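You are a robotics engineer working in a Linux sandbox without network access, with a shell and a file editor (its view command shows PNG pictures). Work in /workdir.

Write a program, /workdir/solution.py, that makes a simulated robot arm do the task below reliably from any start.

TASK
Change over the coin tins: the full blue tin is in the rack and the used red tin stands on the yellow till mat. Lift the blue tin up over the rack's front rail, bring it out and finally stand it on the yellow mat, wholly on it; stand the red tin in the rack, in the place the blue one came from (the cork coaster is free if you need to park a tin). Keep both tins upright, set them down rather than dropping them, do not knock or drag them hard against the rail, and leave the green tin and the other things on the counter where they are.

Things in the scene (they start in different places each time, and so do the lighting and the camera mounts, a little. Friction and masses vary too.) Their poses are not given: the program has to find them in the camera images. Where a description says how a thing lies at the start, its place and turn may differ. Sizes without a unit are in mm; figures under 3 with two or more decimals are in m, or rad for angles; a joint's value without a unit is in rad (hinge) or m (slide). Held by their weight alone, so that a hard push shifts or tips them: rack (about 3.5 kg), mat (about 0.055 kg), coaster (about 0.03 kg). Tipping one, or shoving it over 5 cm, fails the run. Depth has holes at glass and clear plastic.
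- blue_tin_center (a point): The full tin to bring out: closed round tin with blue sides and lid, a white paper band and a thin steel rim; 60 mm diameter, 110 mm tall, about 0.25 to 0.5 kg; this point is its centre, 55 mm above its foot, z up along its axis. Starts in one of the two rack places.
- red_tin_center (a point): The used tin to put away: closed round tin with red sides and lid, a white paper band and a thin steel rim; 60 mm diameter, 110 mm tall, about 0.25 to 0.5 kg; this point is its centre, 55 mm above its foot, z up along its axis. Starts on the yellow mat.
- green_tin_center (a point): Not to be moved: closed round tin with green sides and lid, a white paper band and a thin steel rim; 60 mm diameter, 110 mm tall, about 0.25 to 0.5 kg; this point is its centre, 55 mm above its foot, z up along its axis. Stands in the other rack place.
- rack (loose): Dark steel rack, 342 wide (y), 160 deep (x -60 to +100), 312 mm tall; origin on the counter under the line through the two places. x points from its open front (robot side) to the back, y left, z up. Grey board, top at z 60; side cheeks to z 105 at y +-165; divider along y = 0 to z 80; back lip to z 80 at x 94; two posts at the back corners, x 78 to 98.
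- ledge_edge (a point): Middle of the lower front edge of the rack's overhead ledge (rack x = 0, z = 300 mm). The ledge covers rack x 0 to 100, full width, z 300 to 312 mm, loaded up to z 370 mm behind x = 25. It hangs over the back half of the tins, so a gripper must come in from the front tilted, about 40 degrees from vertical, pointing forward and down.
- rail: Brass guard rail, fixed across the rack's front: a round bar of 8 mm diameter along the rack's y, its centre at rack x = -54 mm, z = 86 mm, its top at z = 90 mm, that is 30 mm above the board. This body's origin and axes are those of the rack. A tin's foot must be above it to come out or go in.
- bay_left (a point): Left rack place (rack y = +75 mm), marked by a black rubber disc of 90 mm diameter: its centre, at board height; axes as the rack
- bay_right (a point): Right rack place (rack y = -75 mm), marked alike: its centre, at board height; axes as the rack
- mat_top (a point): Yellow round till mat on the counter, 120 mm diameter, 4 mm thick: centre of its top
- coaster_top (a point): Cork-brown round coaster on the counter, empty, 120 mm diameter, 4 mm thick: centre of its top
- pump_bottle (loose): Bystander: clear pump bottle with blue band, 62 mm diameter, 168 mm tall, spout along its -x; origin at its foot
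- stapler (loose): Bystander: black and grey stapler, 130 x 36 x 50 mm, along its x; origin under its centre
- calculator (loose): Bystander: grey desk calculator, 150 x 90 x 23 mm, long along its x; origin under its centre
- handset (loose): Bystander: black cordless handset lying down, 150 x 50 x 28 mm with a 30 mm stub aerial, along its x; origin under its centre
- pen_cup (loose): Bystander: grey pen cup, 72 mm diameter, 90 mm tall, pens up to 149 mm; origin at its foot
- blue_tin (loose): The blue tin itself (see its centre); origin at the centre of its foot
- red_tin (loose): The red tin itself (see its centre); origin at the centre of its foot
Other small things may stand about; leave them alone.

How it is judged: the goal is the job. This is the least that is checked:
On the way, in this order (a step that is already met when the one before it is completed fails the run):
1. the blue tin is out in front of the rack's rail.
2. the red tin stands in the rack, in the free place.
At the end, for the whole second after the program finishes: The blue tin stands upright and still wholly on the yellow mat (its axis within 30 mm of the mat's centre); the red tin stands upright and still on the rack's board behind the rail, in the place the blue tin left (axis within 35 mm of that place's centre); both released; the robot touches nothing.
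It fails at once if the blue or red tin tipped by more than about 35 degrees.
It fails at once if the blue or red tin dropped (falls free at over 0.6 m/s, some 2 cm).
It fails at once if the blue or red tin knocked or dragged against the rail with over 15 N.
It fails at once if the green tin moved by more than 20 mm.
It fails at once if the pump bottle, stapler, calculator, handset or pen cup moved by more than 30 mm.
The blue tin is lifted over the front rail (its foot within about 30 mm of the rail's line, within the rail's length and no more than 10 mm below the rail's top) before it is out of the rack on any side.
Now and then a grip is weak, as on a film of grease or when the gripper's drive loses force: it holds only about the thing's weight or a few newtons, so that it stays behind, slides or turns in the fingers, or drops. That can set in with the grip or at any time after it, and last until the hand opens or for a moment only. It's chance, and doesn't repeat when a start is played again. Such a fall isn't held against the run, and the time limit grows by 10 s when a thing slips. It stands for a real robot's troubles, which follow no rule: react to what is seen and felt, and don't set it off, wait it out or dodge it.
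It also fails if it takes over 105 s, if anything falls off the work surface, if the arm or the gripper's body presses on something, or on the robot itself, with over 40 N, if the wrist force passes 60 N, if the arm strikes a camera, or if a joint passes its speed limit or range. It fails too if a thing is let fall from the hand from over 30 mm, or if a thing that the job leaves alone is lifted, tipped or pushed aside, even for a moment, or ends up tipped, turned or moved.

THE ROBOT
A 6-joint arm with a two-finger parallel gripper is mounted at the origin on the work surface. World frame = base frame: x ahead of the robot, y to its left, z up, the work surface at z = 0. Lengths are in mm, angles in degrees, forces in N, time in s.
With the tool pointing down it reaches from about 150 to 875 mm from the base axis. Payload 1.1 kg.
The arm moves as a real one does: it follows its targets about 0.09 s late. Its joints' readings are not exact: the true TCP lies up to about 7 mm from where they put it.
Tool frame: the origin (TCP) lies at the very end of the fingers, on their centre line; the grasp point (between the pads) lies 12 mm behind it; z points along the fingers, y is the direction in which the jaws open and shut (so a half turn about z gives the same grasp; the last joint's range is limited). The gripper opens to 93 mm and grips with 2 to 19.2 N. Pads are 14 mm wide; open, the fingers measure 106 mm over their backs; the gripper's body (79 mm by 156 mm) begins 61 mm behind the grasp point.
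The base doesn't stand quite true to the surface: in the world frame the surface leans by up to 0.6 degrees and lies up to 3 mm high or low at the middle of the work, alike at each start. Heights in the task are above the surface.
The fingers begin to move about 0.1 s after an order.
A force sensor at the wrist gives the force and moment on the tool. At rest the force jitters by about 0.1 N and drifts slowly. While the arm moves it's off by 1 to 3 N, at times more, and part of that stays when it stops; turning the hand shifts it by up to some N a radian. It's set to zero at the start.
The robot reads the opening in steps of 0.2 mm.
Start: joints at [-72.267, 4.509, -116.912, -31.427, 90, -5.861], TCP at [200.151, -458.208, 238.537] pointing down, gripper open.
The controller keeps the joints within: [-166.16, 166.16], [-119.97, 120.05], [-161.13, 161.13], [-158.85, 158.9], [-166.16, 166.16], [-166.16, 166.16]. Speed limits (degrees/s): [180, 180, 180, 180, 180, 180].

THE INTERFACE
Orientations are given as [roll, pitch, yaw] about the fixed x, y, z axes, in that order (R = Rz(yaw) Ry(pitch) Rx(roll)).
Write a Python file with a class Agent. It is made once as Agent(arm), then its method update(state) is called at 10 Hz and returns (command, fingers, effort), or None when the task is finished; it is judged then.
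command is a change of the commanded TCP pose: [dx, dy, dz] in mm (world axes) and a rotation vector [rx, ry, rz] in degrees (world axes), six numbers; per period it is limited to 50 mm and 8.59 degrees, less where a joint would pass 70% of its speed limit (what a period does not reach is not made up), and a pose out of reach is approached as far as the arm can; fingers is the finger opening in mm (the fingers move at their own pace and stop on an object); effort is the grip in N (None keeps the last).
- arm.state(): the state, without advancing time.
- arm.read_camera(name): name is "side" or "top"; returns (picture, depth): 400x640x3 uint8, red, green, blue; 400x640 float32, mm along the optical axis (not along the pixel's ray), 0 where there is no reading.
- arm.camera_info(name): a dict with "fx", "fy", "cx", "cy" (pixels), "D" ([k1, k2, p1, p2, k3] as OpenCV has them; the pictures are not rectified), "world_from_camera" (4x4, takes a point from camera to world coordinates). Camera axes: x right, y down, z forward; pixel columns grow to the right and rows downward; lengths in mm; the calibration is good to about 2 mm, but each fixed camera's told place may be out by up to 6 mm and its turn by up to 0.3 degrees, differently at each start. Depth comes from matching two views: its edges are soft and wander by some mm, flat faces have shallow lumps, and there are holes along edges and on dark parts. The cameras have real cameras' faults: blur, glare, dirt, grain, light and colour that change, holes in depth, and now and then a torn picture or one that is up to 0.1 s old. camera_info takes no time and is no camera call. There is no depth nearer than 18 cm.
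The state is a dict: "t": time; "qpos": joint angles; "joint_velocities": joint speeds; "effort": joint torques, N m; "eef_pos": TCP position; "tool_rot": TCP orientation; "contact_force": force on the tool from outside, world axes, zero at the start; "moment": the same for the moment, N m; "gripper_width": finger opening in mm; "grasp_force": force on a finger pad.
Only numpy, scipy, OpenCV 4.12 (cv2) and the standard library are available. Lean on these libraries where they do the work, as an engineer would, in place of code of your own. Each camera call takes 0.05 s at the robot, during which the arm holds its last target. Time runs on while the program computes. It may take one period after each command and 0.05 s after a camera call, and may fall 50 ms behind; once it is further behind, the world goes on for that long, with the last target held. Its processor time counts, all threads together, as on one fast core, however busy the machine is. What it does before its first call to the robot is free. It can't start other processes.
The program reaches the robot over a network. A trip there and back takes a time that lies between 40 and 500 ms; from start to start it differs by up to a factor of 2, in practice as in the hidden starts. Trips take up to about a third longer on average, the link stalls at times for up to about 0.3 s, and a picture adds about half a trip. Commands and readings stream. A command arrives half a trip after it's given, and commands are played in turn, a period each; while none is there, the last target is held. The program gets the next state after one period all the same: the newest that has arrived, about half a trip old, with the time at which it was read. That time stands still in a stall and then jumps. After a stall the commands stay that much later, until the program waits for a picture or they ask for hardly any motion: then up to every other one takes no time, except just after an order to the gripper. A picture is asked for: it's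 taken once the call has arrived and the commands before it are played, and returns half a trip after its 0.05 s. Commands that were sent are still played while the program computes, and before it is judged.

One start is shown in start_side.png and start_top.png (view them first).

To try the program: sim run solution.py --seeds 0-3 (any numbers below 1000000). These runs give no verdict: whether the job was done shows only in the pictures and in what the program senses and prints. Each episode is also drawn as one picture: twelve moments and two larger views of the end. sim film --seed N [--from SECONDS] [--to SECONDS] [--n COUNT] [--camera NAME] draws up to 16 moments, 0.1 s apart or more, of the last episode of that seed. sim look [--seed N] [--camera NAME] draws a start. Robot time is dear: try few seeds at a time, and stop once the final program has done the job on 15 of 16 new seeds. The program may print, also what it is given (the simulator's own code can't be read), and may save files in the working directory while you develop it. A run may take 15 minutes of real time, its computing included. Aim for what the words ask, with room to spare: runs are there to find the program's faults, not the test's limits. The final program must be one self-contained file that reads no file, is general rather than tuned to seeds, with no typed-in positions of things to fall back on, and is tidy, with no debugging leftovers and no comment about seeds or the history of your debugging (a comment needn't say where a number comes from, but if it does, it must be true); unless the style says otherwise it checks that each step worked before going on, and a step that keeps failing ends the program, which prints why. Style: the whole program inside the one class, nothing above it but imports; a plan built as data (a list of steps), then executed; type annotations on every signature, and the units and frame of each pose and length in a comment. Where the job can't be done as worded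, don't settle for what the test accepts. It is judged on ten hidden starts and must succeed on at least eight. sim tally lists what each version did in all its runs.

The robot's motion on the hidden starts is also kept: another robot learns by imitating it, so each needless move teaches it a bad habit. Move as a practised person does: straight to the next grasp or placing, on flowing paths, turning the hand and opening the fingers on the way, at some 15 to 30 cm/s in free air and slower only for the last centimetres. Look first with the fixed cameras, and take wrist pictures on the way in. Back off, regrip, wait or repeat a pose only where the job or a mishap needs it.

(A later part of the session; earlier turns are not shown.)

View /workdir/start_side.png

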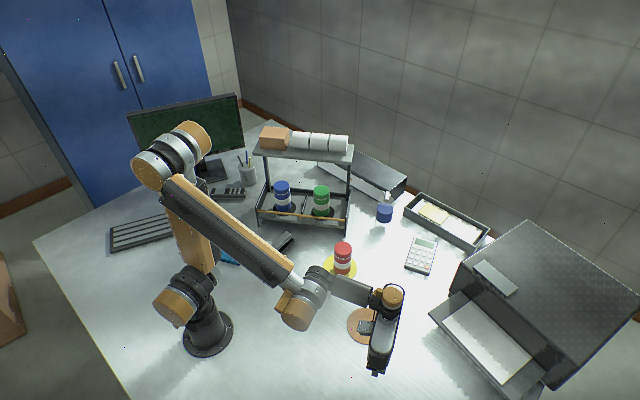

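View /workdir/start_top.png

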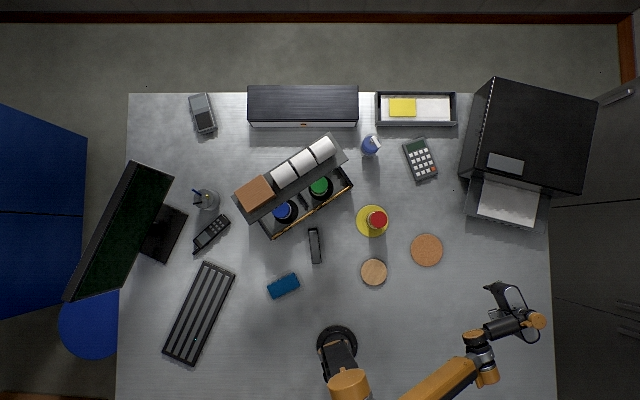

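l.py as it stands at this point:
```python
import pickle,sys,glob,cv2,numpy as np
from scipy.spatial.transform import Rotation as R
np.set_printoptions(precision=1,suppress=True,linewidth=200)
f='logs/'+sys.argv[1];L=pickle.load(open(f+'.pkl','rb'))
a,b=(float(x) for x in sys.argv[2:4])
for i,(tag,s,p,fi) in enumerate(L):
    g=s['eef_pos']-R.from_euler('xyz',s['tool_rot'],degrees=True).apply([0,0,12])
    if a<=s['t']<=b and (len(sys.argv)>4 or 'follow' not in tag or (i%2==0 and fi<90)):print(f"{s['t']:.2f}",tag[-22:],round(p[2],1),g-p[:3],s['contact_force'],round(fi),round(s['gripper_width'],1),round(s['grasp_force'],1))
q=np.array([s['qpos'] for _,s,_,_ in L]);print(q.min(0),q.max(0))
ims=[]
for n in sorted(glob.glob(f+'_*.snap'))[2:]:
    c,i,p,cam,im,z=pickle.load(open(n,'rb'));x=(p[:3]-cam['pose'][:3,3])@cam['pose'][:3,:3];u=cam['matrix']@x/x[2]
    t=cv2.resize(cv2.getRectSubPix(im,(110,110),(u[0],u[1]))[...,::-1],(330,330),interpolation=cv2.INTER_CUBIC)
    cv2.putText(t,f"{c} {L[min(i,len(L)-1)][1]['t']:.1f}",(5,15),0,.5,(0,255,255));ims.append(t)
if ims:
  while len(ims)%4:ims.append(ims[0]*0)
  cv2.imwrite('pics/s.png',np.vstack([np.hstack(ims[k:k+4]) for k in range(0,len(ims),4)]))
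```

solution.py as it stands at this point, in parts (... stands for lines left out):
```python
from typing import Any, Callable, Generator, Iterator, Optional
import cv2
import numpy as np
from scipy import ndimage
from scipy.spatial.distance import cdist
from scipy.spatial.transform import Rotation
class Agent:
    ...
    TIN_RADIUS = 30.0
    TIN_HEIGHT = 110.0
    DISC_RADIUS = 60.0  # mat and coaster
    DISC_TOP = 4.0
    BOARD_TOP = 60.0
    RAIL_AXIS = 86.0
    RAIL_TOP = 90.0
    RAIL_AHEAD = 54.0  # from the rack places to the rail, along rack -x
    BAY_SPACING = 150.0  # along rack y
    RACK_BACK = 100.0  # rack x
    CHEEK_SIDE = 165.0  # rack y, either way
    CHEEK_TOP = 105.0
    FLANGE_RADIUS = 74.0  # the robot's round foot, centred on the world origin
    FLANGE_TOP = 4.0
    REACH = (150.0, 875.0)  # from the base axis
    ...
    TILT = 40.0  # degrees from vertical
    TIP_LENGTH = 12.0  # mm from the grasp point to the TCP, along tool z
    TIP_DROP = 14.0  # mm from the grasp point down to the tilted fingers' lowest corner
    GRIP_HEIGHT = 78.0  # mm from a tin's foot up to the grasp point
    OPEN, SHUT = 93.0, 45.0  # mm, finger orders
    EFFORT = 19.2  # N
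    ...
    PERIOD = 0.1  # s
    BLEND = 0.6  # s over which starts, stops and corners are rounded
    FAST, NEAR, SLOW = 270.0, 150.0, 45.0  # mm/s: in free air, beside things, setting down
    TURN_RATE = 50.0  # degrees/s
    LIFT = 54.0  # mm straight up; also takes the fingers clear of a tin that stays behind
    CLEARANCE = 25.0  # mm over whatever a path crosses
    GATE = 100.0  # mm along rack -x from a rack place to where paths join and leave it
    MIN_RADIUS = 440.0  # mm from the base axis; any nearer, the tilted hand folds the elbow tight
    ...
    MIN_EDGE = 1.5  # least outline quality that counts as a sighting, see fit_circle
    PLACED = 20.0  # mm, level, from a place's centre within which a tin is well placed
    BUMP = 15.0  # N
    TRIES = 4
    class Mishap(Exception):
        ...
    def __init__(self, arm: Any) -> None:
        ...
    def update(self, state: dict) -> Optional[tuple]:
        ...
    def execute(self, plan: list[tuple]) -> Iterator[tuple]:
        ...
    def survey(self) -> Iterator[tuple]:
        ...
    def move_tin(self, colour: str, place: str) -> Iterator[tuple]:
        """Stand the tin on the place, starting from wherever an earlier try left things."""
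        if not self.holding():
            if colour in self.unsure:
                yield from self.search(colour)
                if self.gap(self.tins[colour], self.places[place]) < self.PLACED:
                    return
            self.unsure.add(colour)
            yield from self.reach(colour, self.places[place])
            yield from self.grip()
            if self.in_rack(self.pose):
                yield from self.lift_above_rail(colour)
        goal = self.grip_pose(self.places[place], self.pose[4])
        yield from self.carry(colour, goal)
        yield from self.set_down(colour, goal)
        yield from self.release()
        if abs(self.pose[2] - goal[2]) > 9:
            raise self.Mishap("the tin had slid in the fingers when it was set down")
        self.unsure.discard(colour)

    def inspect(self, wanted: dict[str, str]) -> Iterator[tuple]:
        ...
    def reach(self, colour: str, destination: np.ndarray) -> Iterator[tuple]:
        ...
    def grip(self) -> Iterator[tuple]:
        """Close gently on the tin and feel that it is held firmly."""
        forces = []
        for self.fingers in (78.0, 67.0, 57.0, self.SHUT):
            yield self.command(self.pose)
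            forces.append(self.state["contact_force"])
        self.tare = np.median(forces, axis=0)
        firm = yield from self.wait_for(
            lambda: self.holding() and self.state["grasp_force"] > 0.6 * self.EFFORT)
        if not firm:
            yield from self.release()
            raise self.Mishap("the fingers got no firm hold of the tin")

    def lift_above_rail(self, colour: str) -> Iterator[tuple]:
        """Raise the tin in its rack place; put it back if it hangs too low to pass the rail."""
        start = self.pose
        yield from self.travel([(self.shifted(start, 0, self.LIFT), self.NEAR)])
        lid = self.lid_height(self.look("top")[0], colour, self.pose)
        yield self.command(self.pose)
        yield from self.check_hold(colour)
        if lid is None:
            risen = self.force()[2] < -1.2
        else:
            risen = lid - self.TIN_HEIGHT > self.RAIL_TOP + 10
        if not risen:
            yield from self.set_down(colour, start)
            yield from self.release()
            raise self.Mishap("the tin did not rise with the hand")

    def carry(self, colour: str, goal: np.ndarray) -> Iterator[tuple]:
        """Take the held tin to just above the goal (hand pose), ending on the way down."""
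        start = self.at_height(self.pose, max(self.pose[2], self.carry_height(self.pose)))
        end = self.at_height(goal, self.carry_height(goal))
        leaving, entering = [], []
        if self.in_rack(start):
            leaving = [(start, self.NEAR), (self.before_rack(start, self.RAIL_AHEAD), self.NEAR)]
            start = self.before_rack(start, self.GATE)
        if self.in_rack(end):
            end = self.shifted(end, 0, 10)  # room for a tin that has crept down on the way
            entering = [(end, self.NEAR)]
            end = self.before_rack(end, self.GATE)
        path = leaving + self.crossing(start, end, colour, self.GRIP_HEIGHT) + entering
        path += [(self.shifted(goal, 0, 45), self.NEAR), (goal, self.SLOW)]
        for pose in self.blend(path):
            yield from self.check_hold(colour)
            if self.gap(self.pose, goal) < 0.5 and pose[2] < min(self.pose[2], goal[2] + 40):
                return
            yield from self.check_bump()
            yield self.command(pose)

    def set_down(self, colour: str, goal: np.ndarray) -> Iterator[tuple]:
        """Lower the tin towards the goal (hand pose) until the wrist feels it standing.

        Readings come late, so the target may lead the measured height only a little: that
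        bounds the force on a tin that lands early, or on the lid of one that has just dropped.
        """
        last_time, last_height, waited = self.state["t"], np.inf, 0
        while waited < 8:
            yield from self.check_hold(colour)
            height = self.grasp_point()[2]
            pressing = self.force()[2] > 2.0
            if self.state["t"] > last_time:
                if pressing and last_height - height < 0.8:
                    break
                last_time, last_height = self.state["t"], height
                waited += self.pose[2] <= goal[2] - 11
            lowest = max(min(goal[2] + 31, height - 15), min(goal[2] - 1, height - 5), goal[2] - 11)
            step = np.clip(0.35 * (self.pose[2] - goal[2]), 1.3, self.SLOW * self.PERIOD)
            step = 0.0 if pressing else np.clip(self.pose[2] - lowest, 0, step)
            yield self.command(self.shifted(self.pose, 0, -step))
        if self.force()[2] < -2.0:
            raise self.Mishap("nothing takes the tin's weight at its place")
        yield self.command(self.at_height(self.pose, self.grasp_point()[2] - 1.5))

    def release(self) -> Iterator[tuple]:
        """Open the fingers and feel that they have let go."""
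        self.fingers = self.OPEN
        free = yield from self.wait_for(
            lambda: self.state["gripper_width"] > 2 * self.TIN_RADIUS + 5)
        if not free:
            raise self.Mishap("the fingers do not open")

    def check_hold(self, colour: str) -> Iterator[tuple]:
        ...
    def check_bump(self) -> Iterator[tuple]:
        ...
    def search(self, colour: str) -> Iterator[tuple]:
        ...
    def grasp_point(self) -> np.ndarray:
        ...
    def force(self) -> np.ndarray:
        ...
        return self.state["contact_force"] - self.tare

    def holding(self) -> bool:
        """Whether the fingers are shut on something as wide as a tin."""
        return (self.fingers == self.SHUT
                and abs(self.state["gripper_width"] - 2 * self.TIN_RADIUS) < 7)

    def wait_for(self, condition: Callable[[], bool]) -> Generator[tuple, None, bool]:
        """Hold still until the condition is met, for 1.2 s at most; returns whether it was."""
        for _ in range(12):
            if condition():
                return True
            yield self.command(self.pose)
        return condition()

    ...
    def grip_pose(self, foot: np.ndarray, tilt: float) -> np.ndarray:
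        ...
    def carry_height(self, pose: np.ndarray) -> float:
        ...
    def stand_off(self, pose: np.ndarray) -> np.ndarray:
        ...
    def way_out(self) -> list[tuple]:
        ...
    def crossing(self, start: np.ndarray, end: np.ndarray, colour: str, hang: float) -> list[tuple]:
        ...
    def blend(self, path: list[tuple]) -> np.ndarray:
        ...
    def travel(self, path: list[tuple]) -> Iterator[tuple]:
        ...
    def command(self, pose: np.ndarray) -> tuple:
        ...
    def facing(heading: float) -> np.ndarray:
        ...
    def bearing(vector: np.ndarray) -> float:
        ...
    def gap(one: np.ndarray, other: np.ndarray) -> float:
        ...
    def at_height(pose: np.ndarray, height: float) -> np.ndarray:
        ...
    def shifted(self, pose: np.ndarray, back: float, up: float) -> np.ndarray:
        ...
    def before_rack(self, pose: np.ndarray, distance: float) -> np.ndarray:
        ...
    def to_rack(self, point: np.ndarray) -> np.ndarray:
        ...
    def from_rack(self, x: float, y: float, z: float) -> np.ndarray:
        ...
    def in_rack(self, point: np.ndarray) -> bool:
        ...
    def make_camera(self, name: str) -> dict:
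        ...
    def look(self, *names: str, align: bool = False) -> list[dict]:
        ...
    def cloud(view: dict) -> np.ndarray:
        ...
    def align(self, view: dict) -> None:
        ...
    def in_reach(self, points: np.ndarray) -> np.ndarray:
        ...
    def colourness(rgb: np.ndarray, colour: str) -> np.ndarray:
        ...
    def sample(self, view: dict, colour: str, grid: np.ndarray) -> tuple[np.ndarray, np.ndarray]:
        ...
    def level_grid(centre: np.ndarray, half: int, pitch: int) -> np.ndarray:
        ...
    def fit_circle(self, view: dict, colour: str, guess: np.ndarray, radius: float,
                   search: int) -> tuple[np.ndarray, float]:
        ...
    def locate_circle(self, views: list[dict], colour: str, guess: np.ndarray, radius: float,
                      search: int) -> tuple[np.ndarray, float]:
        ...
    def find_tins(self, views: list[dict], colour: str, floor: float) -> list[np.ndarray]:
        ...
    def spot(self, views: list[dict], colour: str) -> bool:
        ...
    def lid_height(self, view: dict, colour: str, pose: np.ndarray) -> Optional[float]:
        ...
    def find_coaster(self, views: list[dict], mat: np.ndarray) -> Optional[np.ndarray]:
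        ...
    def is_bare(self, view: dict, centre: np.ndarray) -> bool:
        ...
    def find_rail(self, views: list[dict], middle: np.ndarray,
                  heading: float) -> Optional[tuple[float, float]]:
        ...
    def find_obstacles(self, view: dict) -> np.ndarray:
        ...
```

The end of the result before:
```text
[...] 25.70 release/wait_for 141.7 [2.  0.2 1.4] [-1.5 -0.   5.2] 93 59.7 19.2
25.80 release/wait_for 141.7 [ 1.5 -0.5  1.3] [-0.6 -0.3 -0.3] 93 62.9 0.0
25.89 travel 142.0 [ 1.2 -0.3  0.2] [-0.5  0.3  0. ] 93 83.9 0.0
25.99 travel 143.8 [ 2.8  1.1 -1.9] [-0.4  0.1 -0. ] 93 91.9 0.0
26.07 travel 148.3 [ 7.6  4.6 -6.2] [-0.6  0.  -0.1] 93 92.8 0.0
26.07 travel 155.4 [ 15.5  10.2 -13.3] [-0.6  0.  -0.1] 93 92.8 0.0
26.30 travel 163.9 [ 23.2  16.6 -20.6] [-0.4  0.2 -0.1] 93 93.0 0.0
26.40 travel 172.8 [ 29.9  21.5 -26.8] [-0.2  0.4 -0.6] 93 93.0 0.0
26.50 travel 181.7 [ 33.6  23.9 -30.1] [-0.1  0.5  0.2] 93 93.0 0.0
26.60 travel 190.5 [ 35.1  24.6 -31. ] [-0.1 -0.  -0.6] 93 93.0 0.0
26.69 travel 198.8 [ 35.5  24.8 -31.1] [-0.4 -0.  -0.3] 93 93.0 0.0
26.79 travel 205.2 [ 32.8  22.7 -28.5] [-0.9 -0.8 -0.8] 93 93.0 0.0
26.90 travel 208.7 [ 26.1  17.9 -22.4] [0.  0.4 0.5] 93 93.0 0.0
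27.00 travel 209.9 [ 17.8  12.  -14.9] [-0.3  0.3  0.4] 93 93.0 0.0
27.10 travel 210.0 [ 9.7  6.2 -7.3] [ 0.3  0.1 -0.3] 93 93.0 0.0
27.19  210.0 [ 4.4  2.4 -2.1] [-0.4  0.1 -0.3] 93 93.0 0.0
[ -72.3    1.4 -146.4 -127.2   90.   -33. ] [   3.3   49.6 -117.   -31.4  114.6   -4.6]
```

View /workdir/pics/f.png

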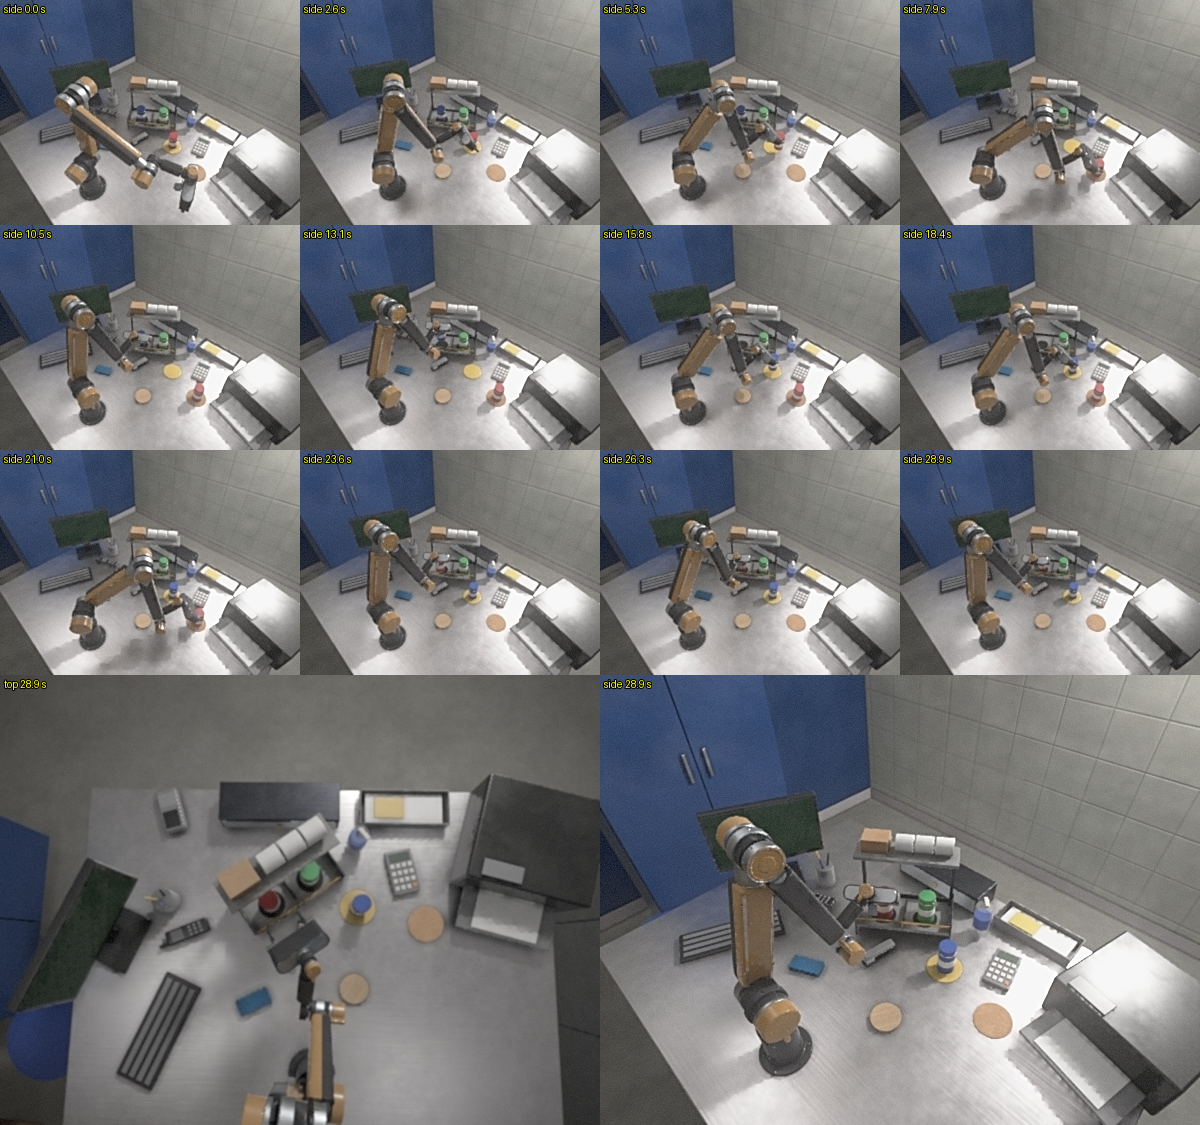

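```bash
cd /workdir; python3 - <<'E'
s=open('solution.py').read()
def rep(a,b):
    global s
    assert s.count(a)==1,a
    s=s.replace(a,b)
rep('''        firm = yield from self.wait_for(
            lambda: self.holding() and self.state["grasp_force"] > 0.6 * self.EFFORT)
''','''        firm = yield from self.wait_for(self.firm)
''')
rep('''        yield from self.travel([(self.shifted(start, 0, self.LIFT), self.NEAR)])
''','''        for pose in self.blend([(self.shifted(start, 0, self.LIFT), self.NEAR)]):
            if not self.firm():
                yield from self.put_back(colour, start, "the grip went weak")
            yield self.command(pose)
''')
rep('''            yield from self.set_down(colour, start)
            yield from self.release()
            raise self.Mishap("the tin did not rise with the hand")
''','''            yield from self.put_back(colour, start, "the tin did not rise with the hand")

    def put_back(self, colour: str, origin: np.ndarray, reason: str) -> Iterator[tuple]:
        """Give up a lift: stand the tin back at the hand pose it was gripped at, and let go."""
        yield from self.set_down(colour, origin, 0.0)
        yield from self.release()
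        raise self.Mishap(reason)
''')
rep("self.set_down(colour, goal)","self.set_down(colour, goal, 12.0)")
rep('''        start = self.at_height(self.pose, max(self.pose[2], self.carry_height(self.pose)))
''','''        origin = self.pose
        start = self.at_height(origin, max(origin[2], self.carry_height(origin)))
''')
rep('''            if self.gap(self.pose, goal) < 0.5''','''            if not self.firm() and self.gap(self.pose, origin) < 5:
                yield from self.put_back(colour, origin, "the grip went weak")
            if self.gap(self.pose, goal) < 0.5''')
a=s.index("    def set_down");b=s.index("    def release")
s=s[:a]+'''    def set_down(self, colour: str, goal: np.ndarray, reserve: float) -> Iterator[tuple]:
        """Lower the tin until it is felt standing, `reserve` mm below the goal (hand pose) at most.

        Readings come late, so the target may lead the measured height only a little: that
        bounds the force on a tin that lands early, or on the lid of one that has just dropped.
        """
        last_time, last_height = self.state["t"], np.inf
        for _ in range(60):
            yield from self.check_hold(colour)
            height, target = self.grasp_point()[2] - goal[2], self.pose[2] - goal[2]  # mm
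            pressing = self.force()[2] > 2.0
            if self.state["t"] > last_time:
                at_limit = max(height - 2, target - 0.1) < -reserve
                if (pressing or at_limit) and abs(last_height - height) < 0.8:
                    break
                last_time, last_height = self.state["t"], height
            lowest = max(min(33, height - 12), min(-1, height - 5), -reserve)
            step = np.clip(0.35 * target, 1.3, self.SLOW * self.PERIOD)
            step = 0.0 if pressing else np.clip(target - lowest, 0, step)
            yield self.command(self.shifted(self.pose, 0, -step))
        if self.force()[2] < -2.0 and reserve > 0:
            raise self.Mishap("nothing takes the tin's weight at its place")
        yield self.command(self.at_height(self.pose, self.grasp_point()[2] - 1.5))

'''+s[b:]
rep('''    def wait_for(''','''    def firm(self) -> bool:
        """Whether a tin is held with about the force that was ordered."""
        return self.holding() and self.state["grasp_force"] > 0.8 * self.EFFORT

    def wait_for(''')
open('solution.py','w').write(s)
E
cat > inj.sh <<'E'
# inj.sh name seed phase nth tick duration fingers effort
cat solution.py dbg.txt > inj_$1.py; cat >> inj_$1.py <<F
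    cnt=0;k=-1;was=False
    def inject(s,r,tag):
        now='$3' in tag
        s.cnt+=now and not s.was;s.was=now
        if s.cnt>=$4:s.k+=1
        if $5<=s.k<$5+$6 and r[1]==45:return r[0],$7,$8
        return r
F
echo "== $@"; sim run inj_$1.py --seeds $2 | sed 's/(forces.*limit)//'
E
bash inj.sh a 20 carry 1 0 4 45 2; bash inj.sh b 21 carry 2 12 3 65 19; bash inj.sh c 22 carry 3 7 3 65 19;  bash inj.sh d 23 carry 2 3 3 65 19
```

```text
== a 20 carry 1 0 4 45 2
seed 20: ran (31.97 s, 0.34 s of it while the program computed)
  peaks : {'wrist_N': 22.01, 'joint_speed': 0.35}
  printed:
    5.7 s, move_tin red coaster, try 1: the grip went weak
    lid 221.0367125437083
    Done: the blue tin is on the mat and the red tin is in the rack.
    17384_1583 miss [ 5. -1.  0.] [ 5. 73. 60.] q34 [-150. -140.] {'mat': (477, -7), 'coaster': (480, -30), 'bay': (545, 28)}
seed 20 drawn, picture: /workdir/pics/film_27_20.png
1 run
== b 21 carry 2 12 3 65 19
seed 21: ran (23.83 s, 0.3 s of it while the program computed)
  peaks : {'wrist_N': 10.09, 'joint_speed': 0.31}
  printed:
    lid 219.85040134702058
    17.4 s, move_tin blue mat, try 1: the tin slipped out of the fingers
    19.3 s, move_tin blue mat, try 2: the blue tin is not seen standing upright
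    19.3 s, move_tin blue mat, try 3: the blue tin is not seen standing upright
    19.3 s, move_tin blue mat, try 4: the blue tin is not seen standing upright
    Stopped: 'move_tin blue mat' keeps failing, for the reasons above.
    17437_8707 miss [ -4. 140.  88.] [-305. -601.    5.] q34 [-149. -127.] {'mat': (550, -12), 'coaster': (630, -37), 'bay': (663, 20)}
seed 21 drawn, picture: /workdir/pics/film_28_21.png
1 run
== c 22 carry 3 7 3 65 19
seed 22: ran (32.84 s, 0.3 s of it while the program computed)
  peaks : {'wrist_N': 17.81, 'joint_speed': 0.33}
  printed:
    14.0 s, move_tin blue mat, try 1: the grip went weak
    lid 222.12019635031493
    26.6 s, move_tin red bay, try 1: the tin slipped out of the fingers
    28.4 s, move_tin red bay, try 2: the red tin is not seen standing upright
    28.4 s, move_tin red bay, try 3: the red tin is not seen standing upright
    28.4 s, move_tin red bay, try 4: the red tin is not seen standing upright
    Stopped: 'move_tin red bay' keeps failing, for the reasons above.
    17484_7411 miss [ 1. -1.  3.] [-292. -296.  139.] q34 [-149. -129.] {'mat': (541, -14), 'coaster': (545, -34), 'bay': (625, 14)}
seed 22 drawn, picture: /workdir/pics/film_29_22.png
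1 run
== d 23 carry 2 3 3 65 19
seed 23: ran (20.41 s, 0.42 s of it while the program computed)
  peaks : {'wrist_N': 10.05, 'joint_speed': 0.41}
  printed:
    lid 224.26632392248393
    14.6 s, move_tin blue mat, try 1: the tin slipped out of the fingers
    16.5 s, move_tin blue mat, try 2: the blue tin is not seen standing upright
    16.5 s, move_tin blue mat, try 3: the blue tin is not seen standing upright
    16.5 s, move_tin blue mat, try 4: the blue tin is not seen standing upright
    Stopped: 'move_tin blue mat' keeps failing, for the reasons above.
    17548_9237 miss [ 49. 574. 114.] [-159. -292.    4.] q34 [-150. -123.] {'mat': (597, -35), 'coaster': (588, -14), 'bay': (653, 23)}
seed 23 drawn, picture: /workdir/pics/film_30_23.png
1 run
```

View /workdir/pics/film_28_21.png

View /workdir/pics/film_29_22.png

View /workdir/pics/film_30_23.png

```bash
cd /workdir; python3 l.py 17384_1583 3.5 7.5 a;  python3 l.py 17384_1583 7.5 40 | awk '/set_down|release/' | cut -c1-90; python3 l.py 17484_7411 12 16 a
```

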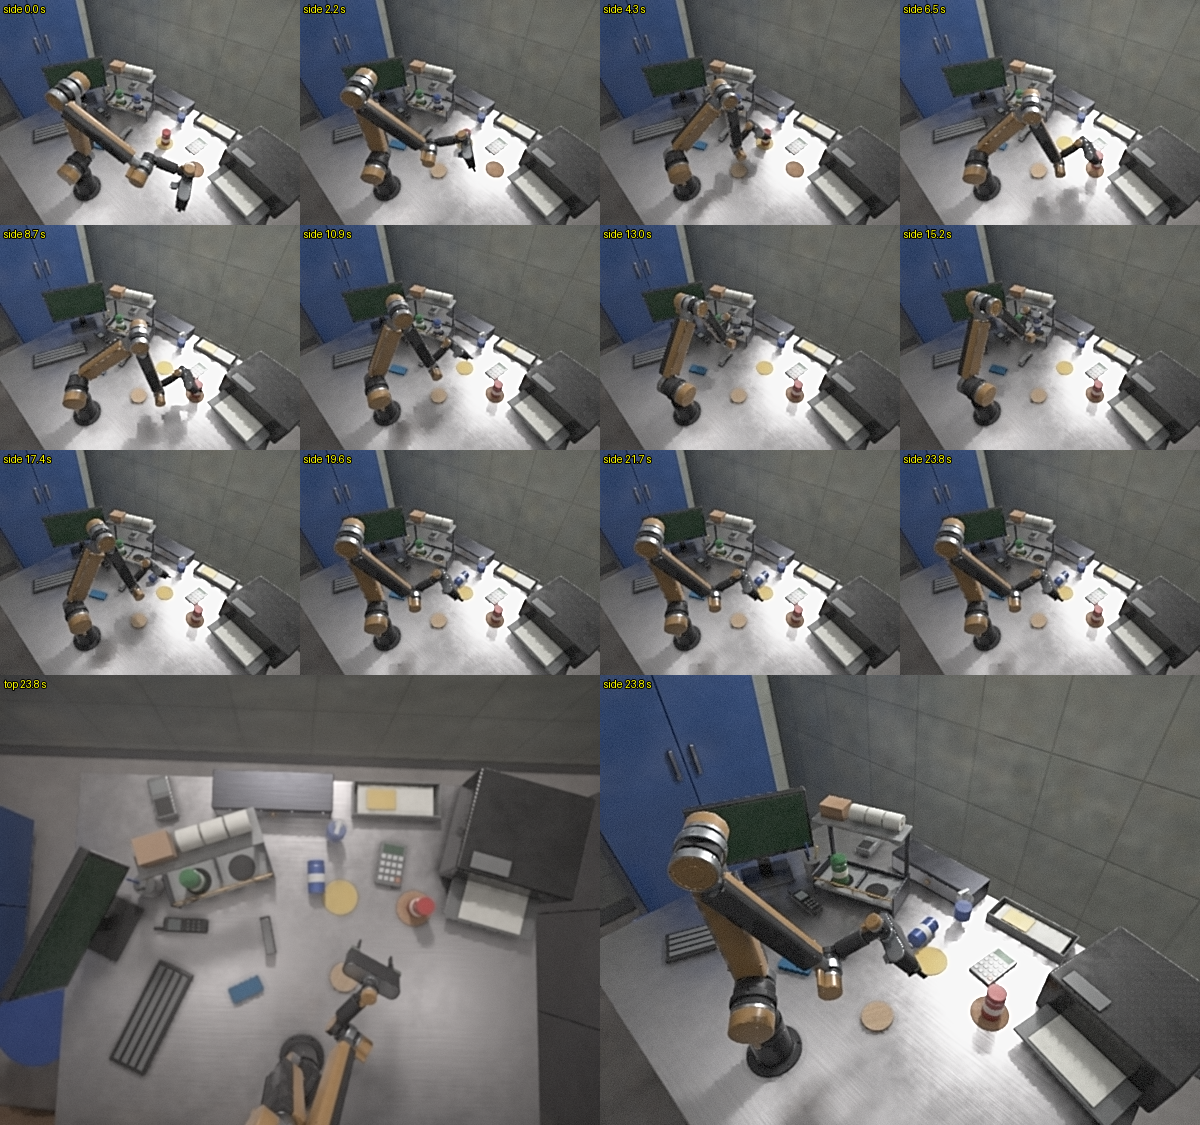

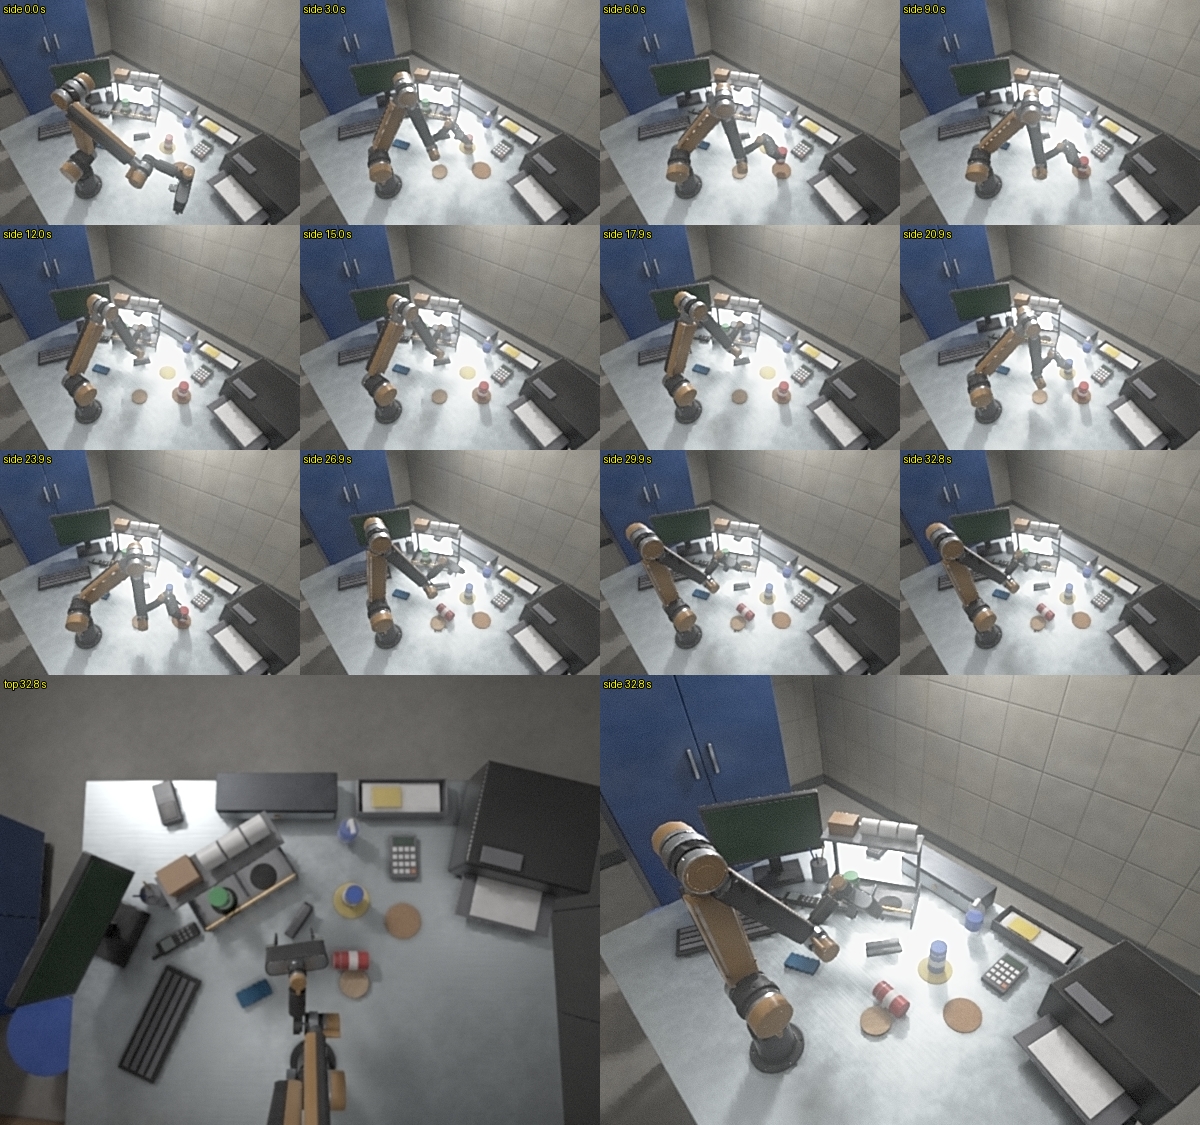

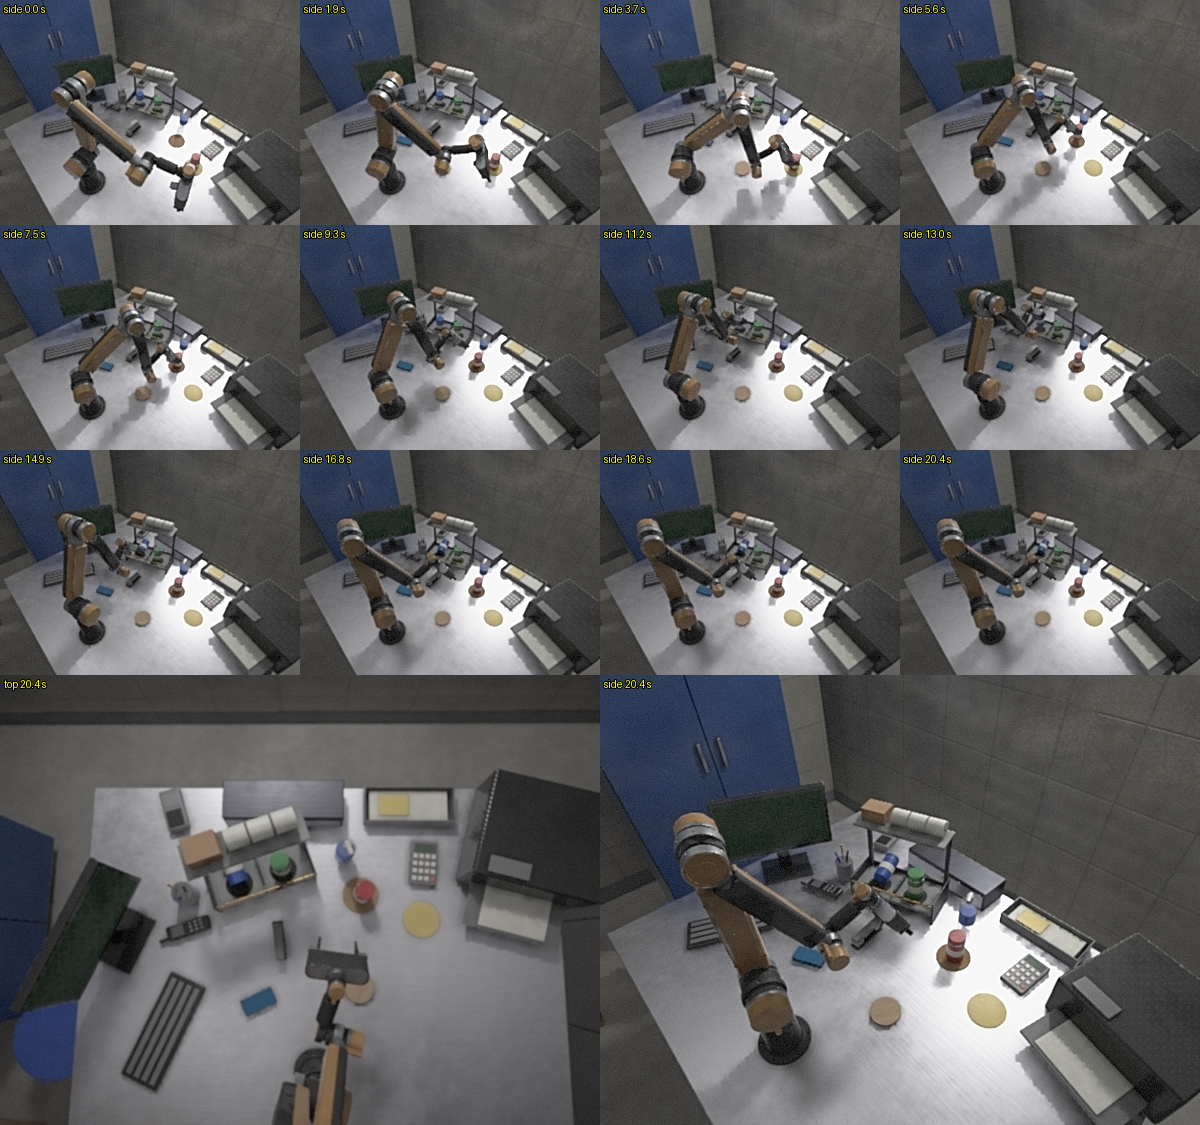

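```text
3.52 reach/travel 82.0 [-10.2   0.3  20. ] [-0.5 -0.7 -0.9] 93 93.0 0.0
3.62 grip 82.0 [-6.4 -0.2 10.9] [ 0.1 -0.7 -0.7] 78 93.0 0.0
3.72 grip 82.0 [-3.2 -0.5  5.7] [ 0.1 -0.4 -0.4] 67 93.0 0.0
3.83 grip 82.0 [-0.8 -0.7  2.6] [-0.5 -0.7 -0.2] 57 93.0 0.0
3.92 grip 82.0 [ 0.  -0.7  1.6] [-0.6 -0.4 -0.1] 45 93.0 0.0
4.02 grip/wait_for 82.0 [ 0.2 -0.7  1.3] [-0.6 -0.5 -0.4] 45 86.6 0.0
4.12 grip/wait_for 82.0 [ 0.2 -0.6  1.2] [-0.9 -0.4 -0.4] 45 73.4 0.0
4.22 grip/wait_for 82.0 [ 0.2 -0.6  1.1] [-0.6 -0.4 -0.3] 45 61.6 0.0
4.33 carry 82.6 [ 0.2 -0.6  0.5] [-0.7 -0.2  0.5] 45 59.7 19.2
4.42 carry 85.6 [ 0.2 -0.6 -2.5] [-1.  -0.2  0.8] 45 59.7 19.2
4.53 carry 93.1 [  0.2  -0.6 -10. ] [-1.4 -0.   1.4] 45 59.7 19.2
4.62 arry/put_back/set_down 89.2 [ 0.2 -0.6 -6.2] [-1.  -0.2  0.7] 45 60.0 2.0
4.72 arry/put_back/set_down 89.2 [ 0.2 -0.6 -6.2] [-1.4 -0.1  1.9] 45 60.0 2.0
4.83 arry/put_back/set_down 86.7 [-0.1 -0.6 -2.9] [-0.2 -0.4 -4.4] 45 60.0 2.0
4.92 arry/put_back/set_down 85.1 [-0.1 -0.6  4.7] [-0.6 -0.2 -3.4] 45 60.0 2.0
5.03 arry/put_back/set_down 83.8 [ 0.1 -0.6  7.7] [-0.7 -0.5 -3.9] 45 59.7 19.2
5.13 arry/put_back/set_down 82.5 [ 0.1 -0.6  8.4] [-1.6 -0.2  0.4] 45 59.7 19.2
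5.22 arry/put_back/set_down 89.3 [ 0.9 -0.7  1.5] [-3.1 -0.6  8.7] 45 59.7 19.2
5.33 _back/release/wait_for 89.3 [ 1.8 -0.8  1.4] [-4.2 -0.5 14.9] 93 59.7 19.2
5.42 _back/release/wait_for 89.3 [ 2.4 -0.8  1.4] [-5.3  0.1 18.9] 93 59.7 19.2
5.53 _back/release/wait_for 89.3 [ 2.8 -0.9  1.4] [-5.3 -0.2 21. ] 93 59.7 19.2
5.62 _back/release/wait_for 89.3 [ 2.5 -0.9  1.4] [ 1.3 -0.5  3. ] 93 59.7 19.2
5.72 reach/travel 89.0 [ 1.1 -0.7  1.3] [-0.8 -0.3 -0.4] 93 67.9 0.0
6.38 reach/travel 87.9 [ 0.3 -0.3  2.1] [-0.8 -0.4 -0.3] 93 93.0 0.0
6.47 reach/travel 85.7 [ 0.4 -0.1  4.3] [-0.6 -0.4 -0.4] 93 93.0 0.0
6.58 reach/travel 83.5 [0.5 0.1 6.5] [-0.5 -0.8 -0.6] 93 93.0 0.0
6.68 reach/travel 82.3 [0.2 0.3 7.1] [-0.7 -0.3 -0.5] 93 93.0 0.0
6.78 reach/travel 82.0 [0.  0.3 5.2] [-0.6 -0.1 -0.3] 93 93.0 0.0
6.88 grip 82.0 [-0.   0.   2.5] [-0.5 -0.3 -0.5] 78 93.0 0.0
6.97 grip 82.0 [-0.  -0.2  1.1] [-0.7 -0.6 -0.4] 67 93.0 0.0
7.08 grip 82.0 [ 0.  -0.4  0.7] [-0.5 -0.2 -0.6] 57 93.0 0.0
7.18 grip 82.0 [ 0.1 -0.5  0.7] [-0.7 -0.4 -0.4] 45 82.3 0.0
7.28 grip/wait_for 82.0 [ 0.1 -0.6  0.8] [-0.7 -0.3 -0.2] 45 70.2 0.0
7.38 grip/wait_for 82.0 [ 0.2 -0.4  0.8] [-0.3  1.6 -0.1] 45 60.2 0.6
7.48 carry 82.5 [ 0.2 -0.6  0.2] [-0.5 -0.2 -0.4] 45 59.7 19.2
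[ -72.3   -2.1 -150.2 -139.7   90.   -10.1] [  19.8   49.1 -117.   -31.4   98.4   -5.9]
8.98 set_down 117.6 [ 4.3 14.5 16. ] [-0.9 -1.2 -3.7] 45 59.7 19.2
9.07 set_down 115.0 [ 1.2  4.4 14.4] [-0.7 -0.6 -4. ] 45 59.7 19.2
9.18 set_down 111.1 [ 0.   0.1 12. ] [-1.  -0.3 -4.4] 45 59.7 19.2
9.28 set_down 106.6 [-0.  -0.2 11.6] [-0.1  0.  -4.3] 45 59.7 19.2
9.38 set_down 103.3 [ 0.1 -0.3 12. ] [-0.5  0.  -3.5] 45 59.7 19.2
9.48 set_down 100.0 [ 0.3 -0.4 12. ] [-0.2 -0.1 -3.9] 45 59.7 19.2
9.58 set_down 95.6 [ 0.3 -0.4 12. ] [-0.4 -0.3 -3.8] 45 59.7 19.2
9.67 set_down 92.4 [ 0.2 -0.4 12. ] [-0.6 -0.1 -3.9] 45 59.7 19.2
9.77 set_down 89.2 [ 0.3 -0.4 12. ] [-0.3 -0.2 -3.7] 45 59.7 19.2
9.88 set_down 86.7 [ 0.3 -0.5  9.8] [-0.5 -0.3 -4.2] 45 59.7 19.2
9.98 set_down 85.1 [ 0.3 -0.4  8. ] [-0.5 -0.2 -3.9] 45 59.7 19.2
10.09 set_down 83.8 [ 0.3 -0.4  6. ] [-0.2 -0.4 -4.3] 45 59.7 19.2
10.19 set_down 82.5 [ 0.3 -0.4  4.8] [-0.4  0.1 -4.4] 45 59.7 19.2
10.28 set_down 81.2 [ 0.2 -0.5  4.6] [-0.1 -0.3 -4. ] 45 59.7 19.2
10.38 set_down 79.9 [ 0.2 -0.6  4.7] [-0.5 -0.4 -3.7] 45 59.7 19.2
10.49 set_down 78.6 [ 0.3 -0.7  5. ] [-1.   0.2 -1. ] 45 59.7 19.2
10.58 set_down 82.1 [ 0.7 -1.   1.5] [-2.1  1.1  4.4] 45 59.7 19.2
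10.69 release/wait_for 82.1 [ 1.1 -1.2  1.5] [-3.6  2.   9.9] 93 59.7 19.2
10.78 release/wait_for 82.1 [ 1.3 -1.4  1.5] [-3.8  2.3 10.9] 93 59.7 19.2
10.88 release/wait_for 82.1 [ 1.3 -1.4  1.5] [-1.   0.2  2.5] 93 59.7 19.2
18.40 set_down 115.7 [-3.7 10.4 20.9] [-0.2 -1.4 -4.8] 45 59.5 19.2
18.49 set_down 115.0 [-1.4  2.6 14.6] [-0.4 -1.4 -3.9] 45 59.5 19.2
18.61 set_down 110.5 [-0.3 -0.3 11.6] [-0.2 -0.1 -4.8] 45 59.5 19.2
18.71 set_down 106.0 [-0.2 -0.4 11.2] [-0.3 -0.3 -4.8] 45 59.5 19.2
18.81 set_down 103.7 [ 0.  -0.5 12. ] [-0.6 -0.2 -4. ] 45 59.5 19.2
18.92 set_down 99.8 [ 0.3 -0.6 12. ] [-0.3 -0.3 -4.5] 45 59.5 19.2
19.02 set_down 95.3 [ 0.1 -0.6 11.6] [-0.4 -0.5 -4.9] 45 59.5 19.2
19.11 set_down 92.1 [ 0.1 -0.6 12. ] [-0.6 -0.5 -4.3] 45 59.5 19.2
19.21 set_down 88.7 [ 0.3 -0.6 12. ] [-0.3 -0.2 -4.4] 45 59.5 19.2
19.32 set_down 86.3 [ 0.2 -0.6  9.5] [-0.2 -0.7 -4.4] 45 59.5 19.2
19.41 set_down 84.8 [ 0.2 -0.6  7.8] [-0.4 -0.4 -4.1] 45 59.5 19.2
19.51 set_down 83.5 [ 0.2 -0.6  6. ] [-0.6 -0.2 -4.3] 45 59.5 19.2
19.62 set_down 82.2 [ 0.2 -0.6  4.7] [-0.6 -0.4 -4.4] 45 59.5 19.2
19.71 set_down 80.9 [ 0.2 -0.6  4.6] [-0.2 -0.3 -4.8] 45 59.5 19.2
19.79 set_down 79.9 [ 0.3 -0.6  5. ] [-0.7 -0.1 -2.1] 45 59.5 19.2
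19.91 set_down 83.3 [ 0.9 -0.8  1.5] [-2.6  0.3  4.4] 45 59.5 19.2
20.01 release/wait_for 83.3 [ 1.4 -0.9  1.4] [-3.1  0.5  9.1] 93 59.5 19.2
20.10 release/wait_for 83.3 [ 1.7 -0.9  1.4] [-3.6  0.5 10.3] 93 59.5 19.2
20.21 release/wait_for 83.3 [ 1.7 -1.   1.5] [ 0.  -0.1  1.5] 93 59.5 19.2
26.49 set_down 174.0 [-16.2 -10.   27.1] [ 0.1 -0.7 -3.9] 45 59.7 19.2
26.62 set_down 171.0 [-5.7 -4.  24.2] [ 0.2 -0.8 -4.1] 45 59.7 19.2
26.70 set_down 171.0 [-2.1 -2.  18.2] [ 0.2 -0.8 -4.1] 45 59.7 19.2
26.81 set_down 168.8 [-0.5 -1.  12. ] [-0.3 -1.1 -4.2] 45 59.7 19.2
26.92 set_down 164.3 [-0.3 -0.9 10.7] [-0.4 -0.9 -4.1] 45 59.7 19.2
26.96 set_down 161.5 [-0.2 -0.9 12. ] [-0.8 -0.8 -4.1] 45 59.7 19.2
27.11 set_down 158.2 [ 0.1 -0.7 12. ] [-0.3 -0.7 -3.9] 45 59.7 19.2
27.21 set_down 155.1 [ 0.3 -0.6 12. ] [-1.  -0.6 -3.6] 45 59.7 19.2
27.31 set_down 151.1 [ 0.1 -0.7 12. ] [-0.5 -1.5 -4.1] 45 59.7 19.2
27.42 set_down 147.9 [ 0.2 -0.6 12. ] [-0.9 -0.8 -3.6] 45 59.7 19.2
27.50 set_down 145.2 [ 0.2 -0.6 12. ] [-0.4 -0.8 -4. ] 45 59.7 19.2
27.60 set_down 142.7 [ 0.3 -0.6 11. ] [-0.7 -0.4 -4. ] 45 59.7 19.2
27.71 set_down 141.0 [ 0.2 -0.6  8.6] [-0.3 -0.5 -3.9] 45 59.7 19.2
27.81 set_down 139.7 [ 0.2 -0.7  7. ] [-0.3 -0.6 -4.2] 45 59.7 19.2
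27.91 set_down 138.4 [ 0.2 -0.6  5.8] [-0.4 -0.5 -4.2] 45 59.7 19.2
28.01 set_down 137.1 [ 0.2 -0.6  5.1] [-0.3 -0.8 -4.1] 45 59.7 19.2
28.11 set_down 135.9 [ 0.2 -0.6  5. ] [-0.1 -0.8 -3.9] 45 59.7 19.2
28.20 set_down 134.8 [ 0.2 -0.6  5. ] [-0.2 -1.  -3.8] 45 59.7 19.2
28.31 set_down 133.5 [ 0.2 -0.6  4.9] [ 0.  -0.6 -4.1] 45 59.7 19.2
28.41 set_down 132.8 [ 0.5 -0.5  5. ] [-0.8 -0.9 -0.6] 45 59.7 19.2
28.50 set_down 136.3 [ 0.9 -0.3  1.5] [-1.4 -1.3  2.5] 45 59.7 19.2
28.61 release/wait_for 136.3 [ 1.4 -0.   1.5] [-1.9 -1.5  7.3] 93 59.7 19.2
28.72 release/wait_for 136.3 [1.8 0.2 1.4] [-2.1 -1.5  8.5] 93 59.7 19.2
28.80 release/wait_for 136.3 [1.7 0.1 1.5] [-1.1 -0.7  3.5] 93 59.7 19.2
12.10 grip/wait_for 138.0 [ 0.2 -0.8  1.1] [ 0.1 -0.3  0.2] 45 81.6 0.0
12.18 grip/wait_for 138.0 [ 0.2 -0.7  1. ] [0.2 0.  0.1] 45 70.7 0.0
12.30 lift_above_rail 138.5 [ 0.2 -0.5  0.4] [ 0.3 -0.3  0.2] 45 59.7 19.3
12.39 lift_above_rail 141.6 [ 0.2 -0.5 -2.6] [-0.4 -0.5  0.8] 45 59.7 19.2
12.50 lift_above_rail 149.1 [  0.2  -0.5 -10.1] [-0.6 -0.6  0.9] 45 59.7 15.7
12.57 rail/put_back/set_down 145.2 [ 0.2 -0.5 -6.3] [-0.6 -0.4  0.9] 45 59.7 13.0
12.71 rail/put_back/set_down 142.7 [ 0.1 -0.6 -3.8] [ 0.8 -0.1 -0.6] 45 59.7 12.9
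12.80 rail/put_back/set_down 141.0 [ 0.2 -0.5  0.4] [ 0.3  0.5 -1.5] 45 59.7 12.9
12.91 rail/put_back/set_down 139.7 [ 0.8 -0.4  8.8] [-0.1  0.7  0.2] 45 59.7 12.9
13.00 rail/put_back/set_down 138.4 [ 0.8 -0.4  9.7] [-0.9  0.2  1.5] 45 59.7 12.9
13.11 rail/put_back/set_down 138.0 [ 0.4 -0.6  6.6] [-0.3 -0.6  0.8] 45 59.7 12.9
13.20 rail/put_back/set_down 138.0 [ 0.1 -0.6  4.3] [ 0.2 -1.1  1.1] 45 59.7 12.9
13.28 rail/put_back/set_down 138.0 [-0.  -0.7  2.9] [ 0.1 -1.2  1.4] 45 59.7 12.9
13.41 rail/put_back/set_down 138.0 [-0.  -0.7  1.1] [ 0.1 -1.4  1.1] 45 59.7 12.9
13.49 rail/put_back/set_down 137.2 [ 0.  -0.7  1.5] [ 0.1 -1.2  1. ] 45 59.7 12.9
13.59 _back/release/wait_for 137.2 [ 0.  -0.7  1.4] [ 0.3 -1.3  1.1] 93 59.7 12.9
13.71 _back/release/wait_for 137.2 [ 0.1 -0.7  1.5] [ 0.1 -1.3  0.7] 93 59.7 12.9
13.78 _back/release/wait_for 137.2 [ 0.1 -0.6  1.4] [ 0.1 -1.1  0.8] 93 59.7 12.9
13.90 _back/release/wait_for 137.2 [ 0.2 -0.5  1. ] [-0.  -1.3  1.3] 93 59.7 12.9
14.00 reach/travel 137.2 [ 0.  -0.2  0.5] [ 0.1 -0.1  0.2] 93 75.9 0.0
14.78 reach/travel 137.4 [-0.1  0.1  0.4] [ 0.2 -0.   0.3] 93 93.0 0.0
14.85 reach/travel 137.7 [-0.4  0.6  0.1] [ 0.2 -0.1 -0. ] 93 93.0 0.0
14.98 reach/travel 137.9 [-0.6  1.1 -0.1] [0.3 0.1 0. ] 93 93.0 0.0
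15.08 reach/travel 138.0 [-0.7  1.  -0.2] [0.1 0.2 0.1] 93 93.0 0.0
15.19 grip 138.0 [-0.5  0.3 -0.4] [0.5 0.  0.3] 78 93.0 0.0
15.29 grip 138.0 [-0.2 -0.2 -0.3] [0.4 0.1 0.1] 67 93.0 0.0
15.39 grip 138.0 [ 0.  -0.6  0.2] [0.3 0.1 0.2] 57 93.0 0.0
15.48 grip 138.0 [ 0.1 -0.7  0.5] [-0.  -0.1  0.2] 45 91.9 0.0
15.59 grip/wait_for 138.0 [ 0.2 -0.7  0.6] [ 0.3 -0.2  0.3] 45 77.5 0.0
15.69 grip/wait_for 138.0 [ 0.2 -0.7  0.7] [ 0.1 -0.   0.1] 45 68.4 0.0
15.79 lift_above_rail 138.5 [ 0.1 -0.6  0.1] [ 0.3 -0.2  0.2] 45 59.5 19.2
15.88 lift_above_rail 141.6 [ 0.1 -0.6 -2.9] [ 0.3 -0.1 -0.1] 45 59.5 19.2
15.99 lift_above_rail 149.1 [  0.1  -0.6 -10.4] [ 0.5 -0.3  0.1] 45 59.5 19.2
[ -72.3    0.7 -149.4 -129.1   90.   -26.8] [   3.3   48.1 -117.   -31.4  110.8   -5.3]
```

```bash
cd /workdir; python3 - <<'E'
s=open('solution.py').read()
a='''        if not self.holding():
            if colour in'''
assert a in s
s=s.replace(a,'''        if not self.holding():
            yield from self.release()
            if colour in''')
open('solution.py','w').write(s)
E
cat solution.py dbg.txt > inj_e.py; cat >> inj_e.py <<'E'
    n=0;k=0
    def carry(s,c,goal):
        s.n+=1;s.k=0
        if s.n==1: goal[2]-=25
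        yield from super().carry(c,goal)
    def inject(s,r,tag):
        if s.n==3 and r[1]==45 and 'carry' in tag:
            s.k+=1
            if s.k<9:return r[0],62,19
        if s.n==4 and r[1]==45 and 'set_down' in tag: return r[0],70,19
        return r
E
sim run inj_e.py --seeds 24-25 | sed 's/(forces.*limit)//'; python3 l.py 17090_7108 0 0
```

View /workdir/pics/s.png

```text
seed 24: ran (28.54 s, 0.37 s of it while the program computed)
  peaks : {'wrist_N': 29.44, 'joint_speed': 0.46}
  printed:
    6.5 s, move_tin red coaster, try 1: the tin had slid in the fingers when it was set down
    lid 224.20109102491392
    20.6 s, move_tin red bay, try 1: the grip went weak
    25.4 s, move_tin red bay, try 2: the tin slipped out of the fingers
    Done: the blue tin is on the mat and the red tin is in the rack.
    17912_7263 miss [ 3. -1.  0.] [ 1. 70. 60.] q34 [-146. -139.] {'mat': (511, -29), 'coaster': (490, -8), 'bay': (619, 22)}
seed 25: ran (37.98 s, 0.41 s of it while the program computed)
  peaks : {'wrist_N': 30.63, 'joint_speed': 0.56}
  printed:
    6.7 s, move_tin red coaster, try 1: the tin had slid in the fingers when it was set down
    lid 222.23148734275082
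    21.3 s, move_tin red bay, try 1: the grip went weak
    25.9 s, move_tin red bay, try 2: the tin slipped out of the fingers
    lid 221.41468649273372
    Done: the blue tin is on the mat and the red tin is in the rack.
    17912_8028 miss [ 5. -1.  0.] [ 7. 75. 60.] q34 [-150. -145.] {'mat': (478, -32), 'coaster': (461, -12), 'bay': (558, 12)}
seed 24 drawn, picture: /workdir/pics/film_32_24.png
seed 25 drawn, picture: /workdir/pics/film_32_25.png
2 run
[ -72.3    1.4 -146.4 -127.2   90.   -33. ] [   3.3   49.6 -117.   -31.4  114.6   -4.6]
```

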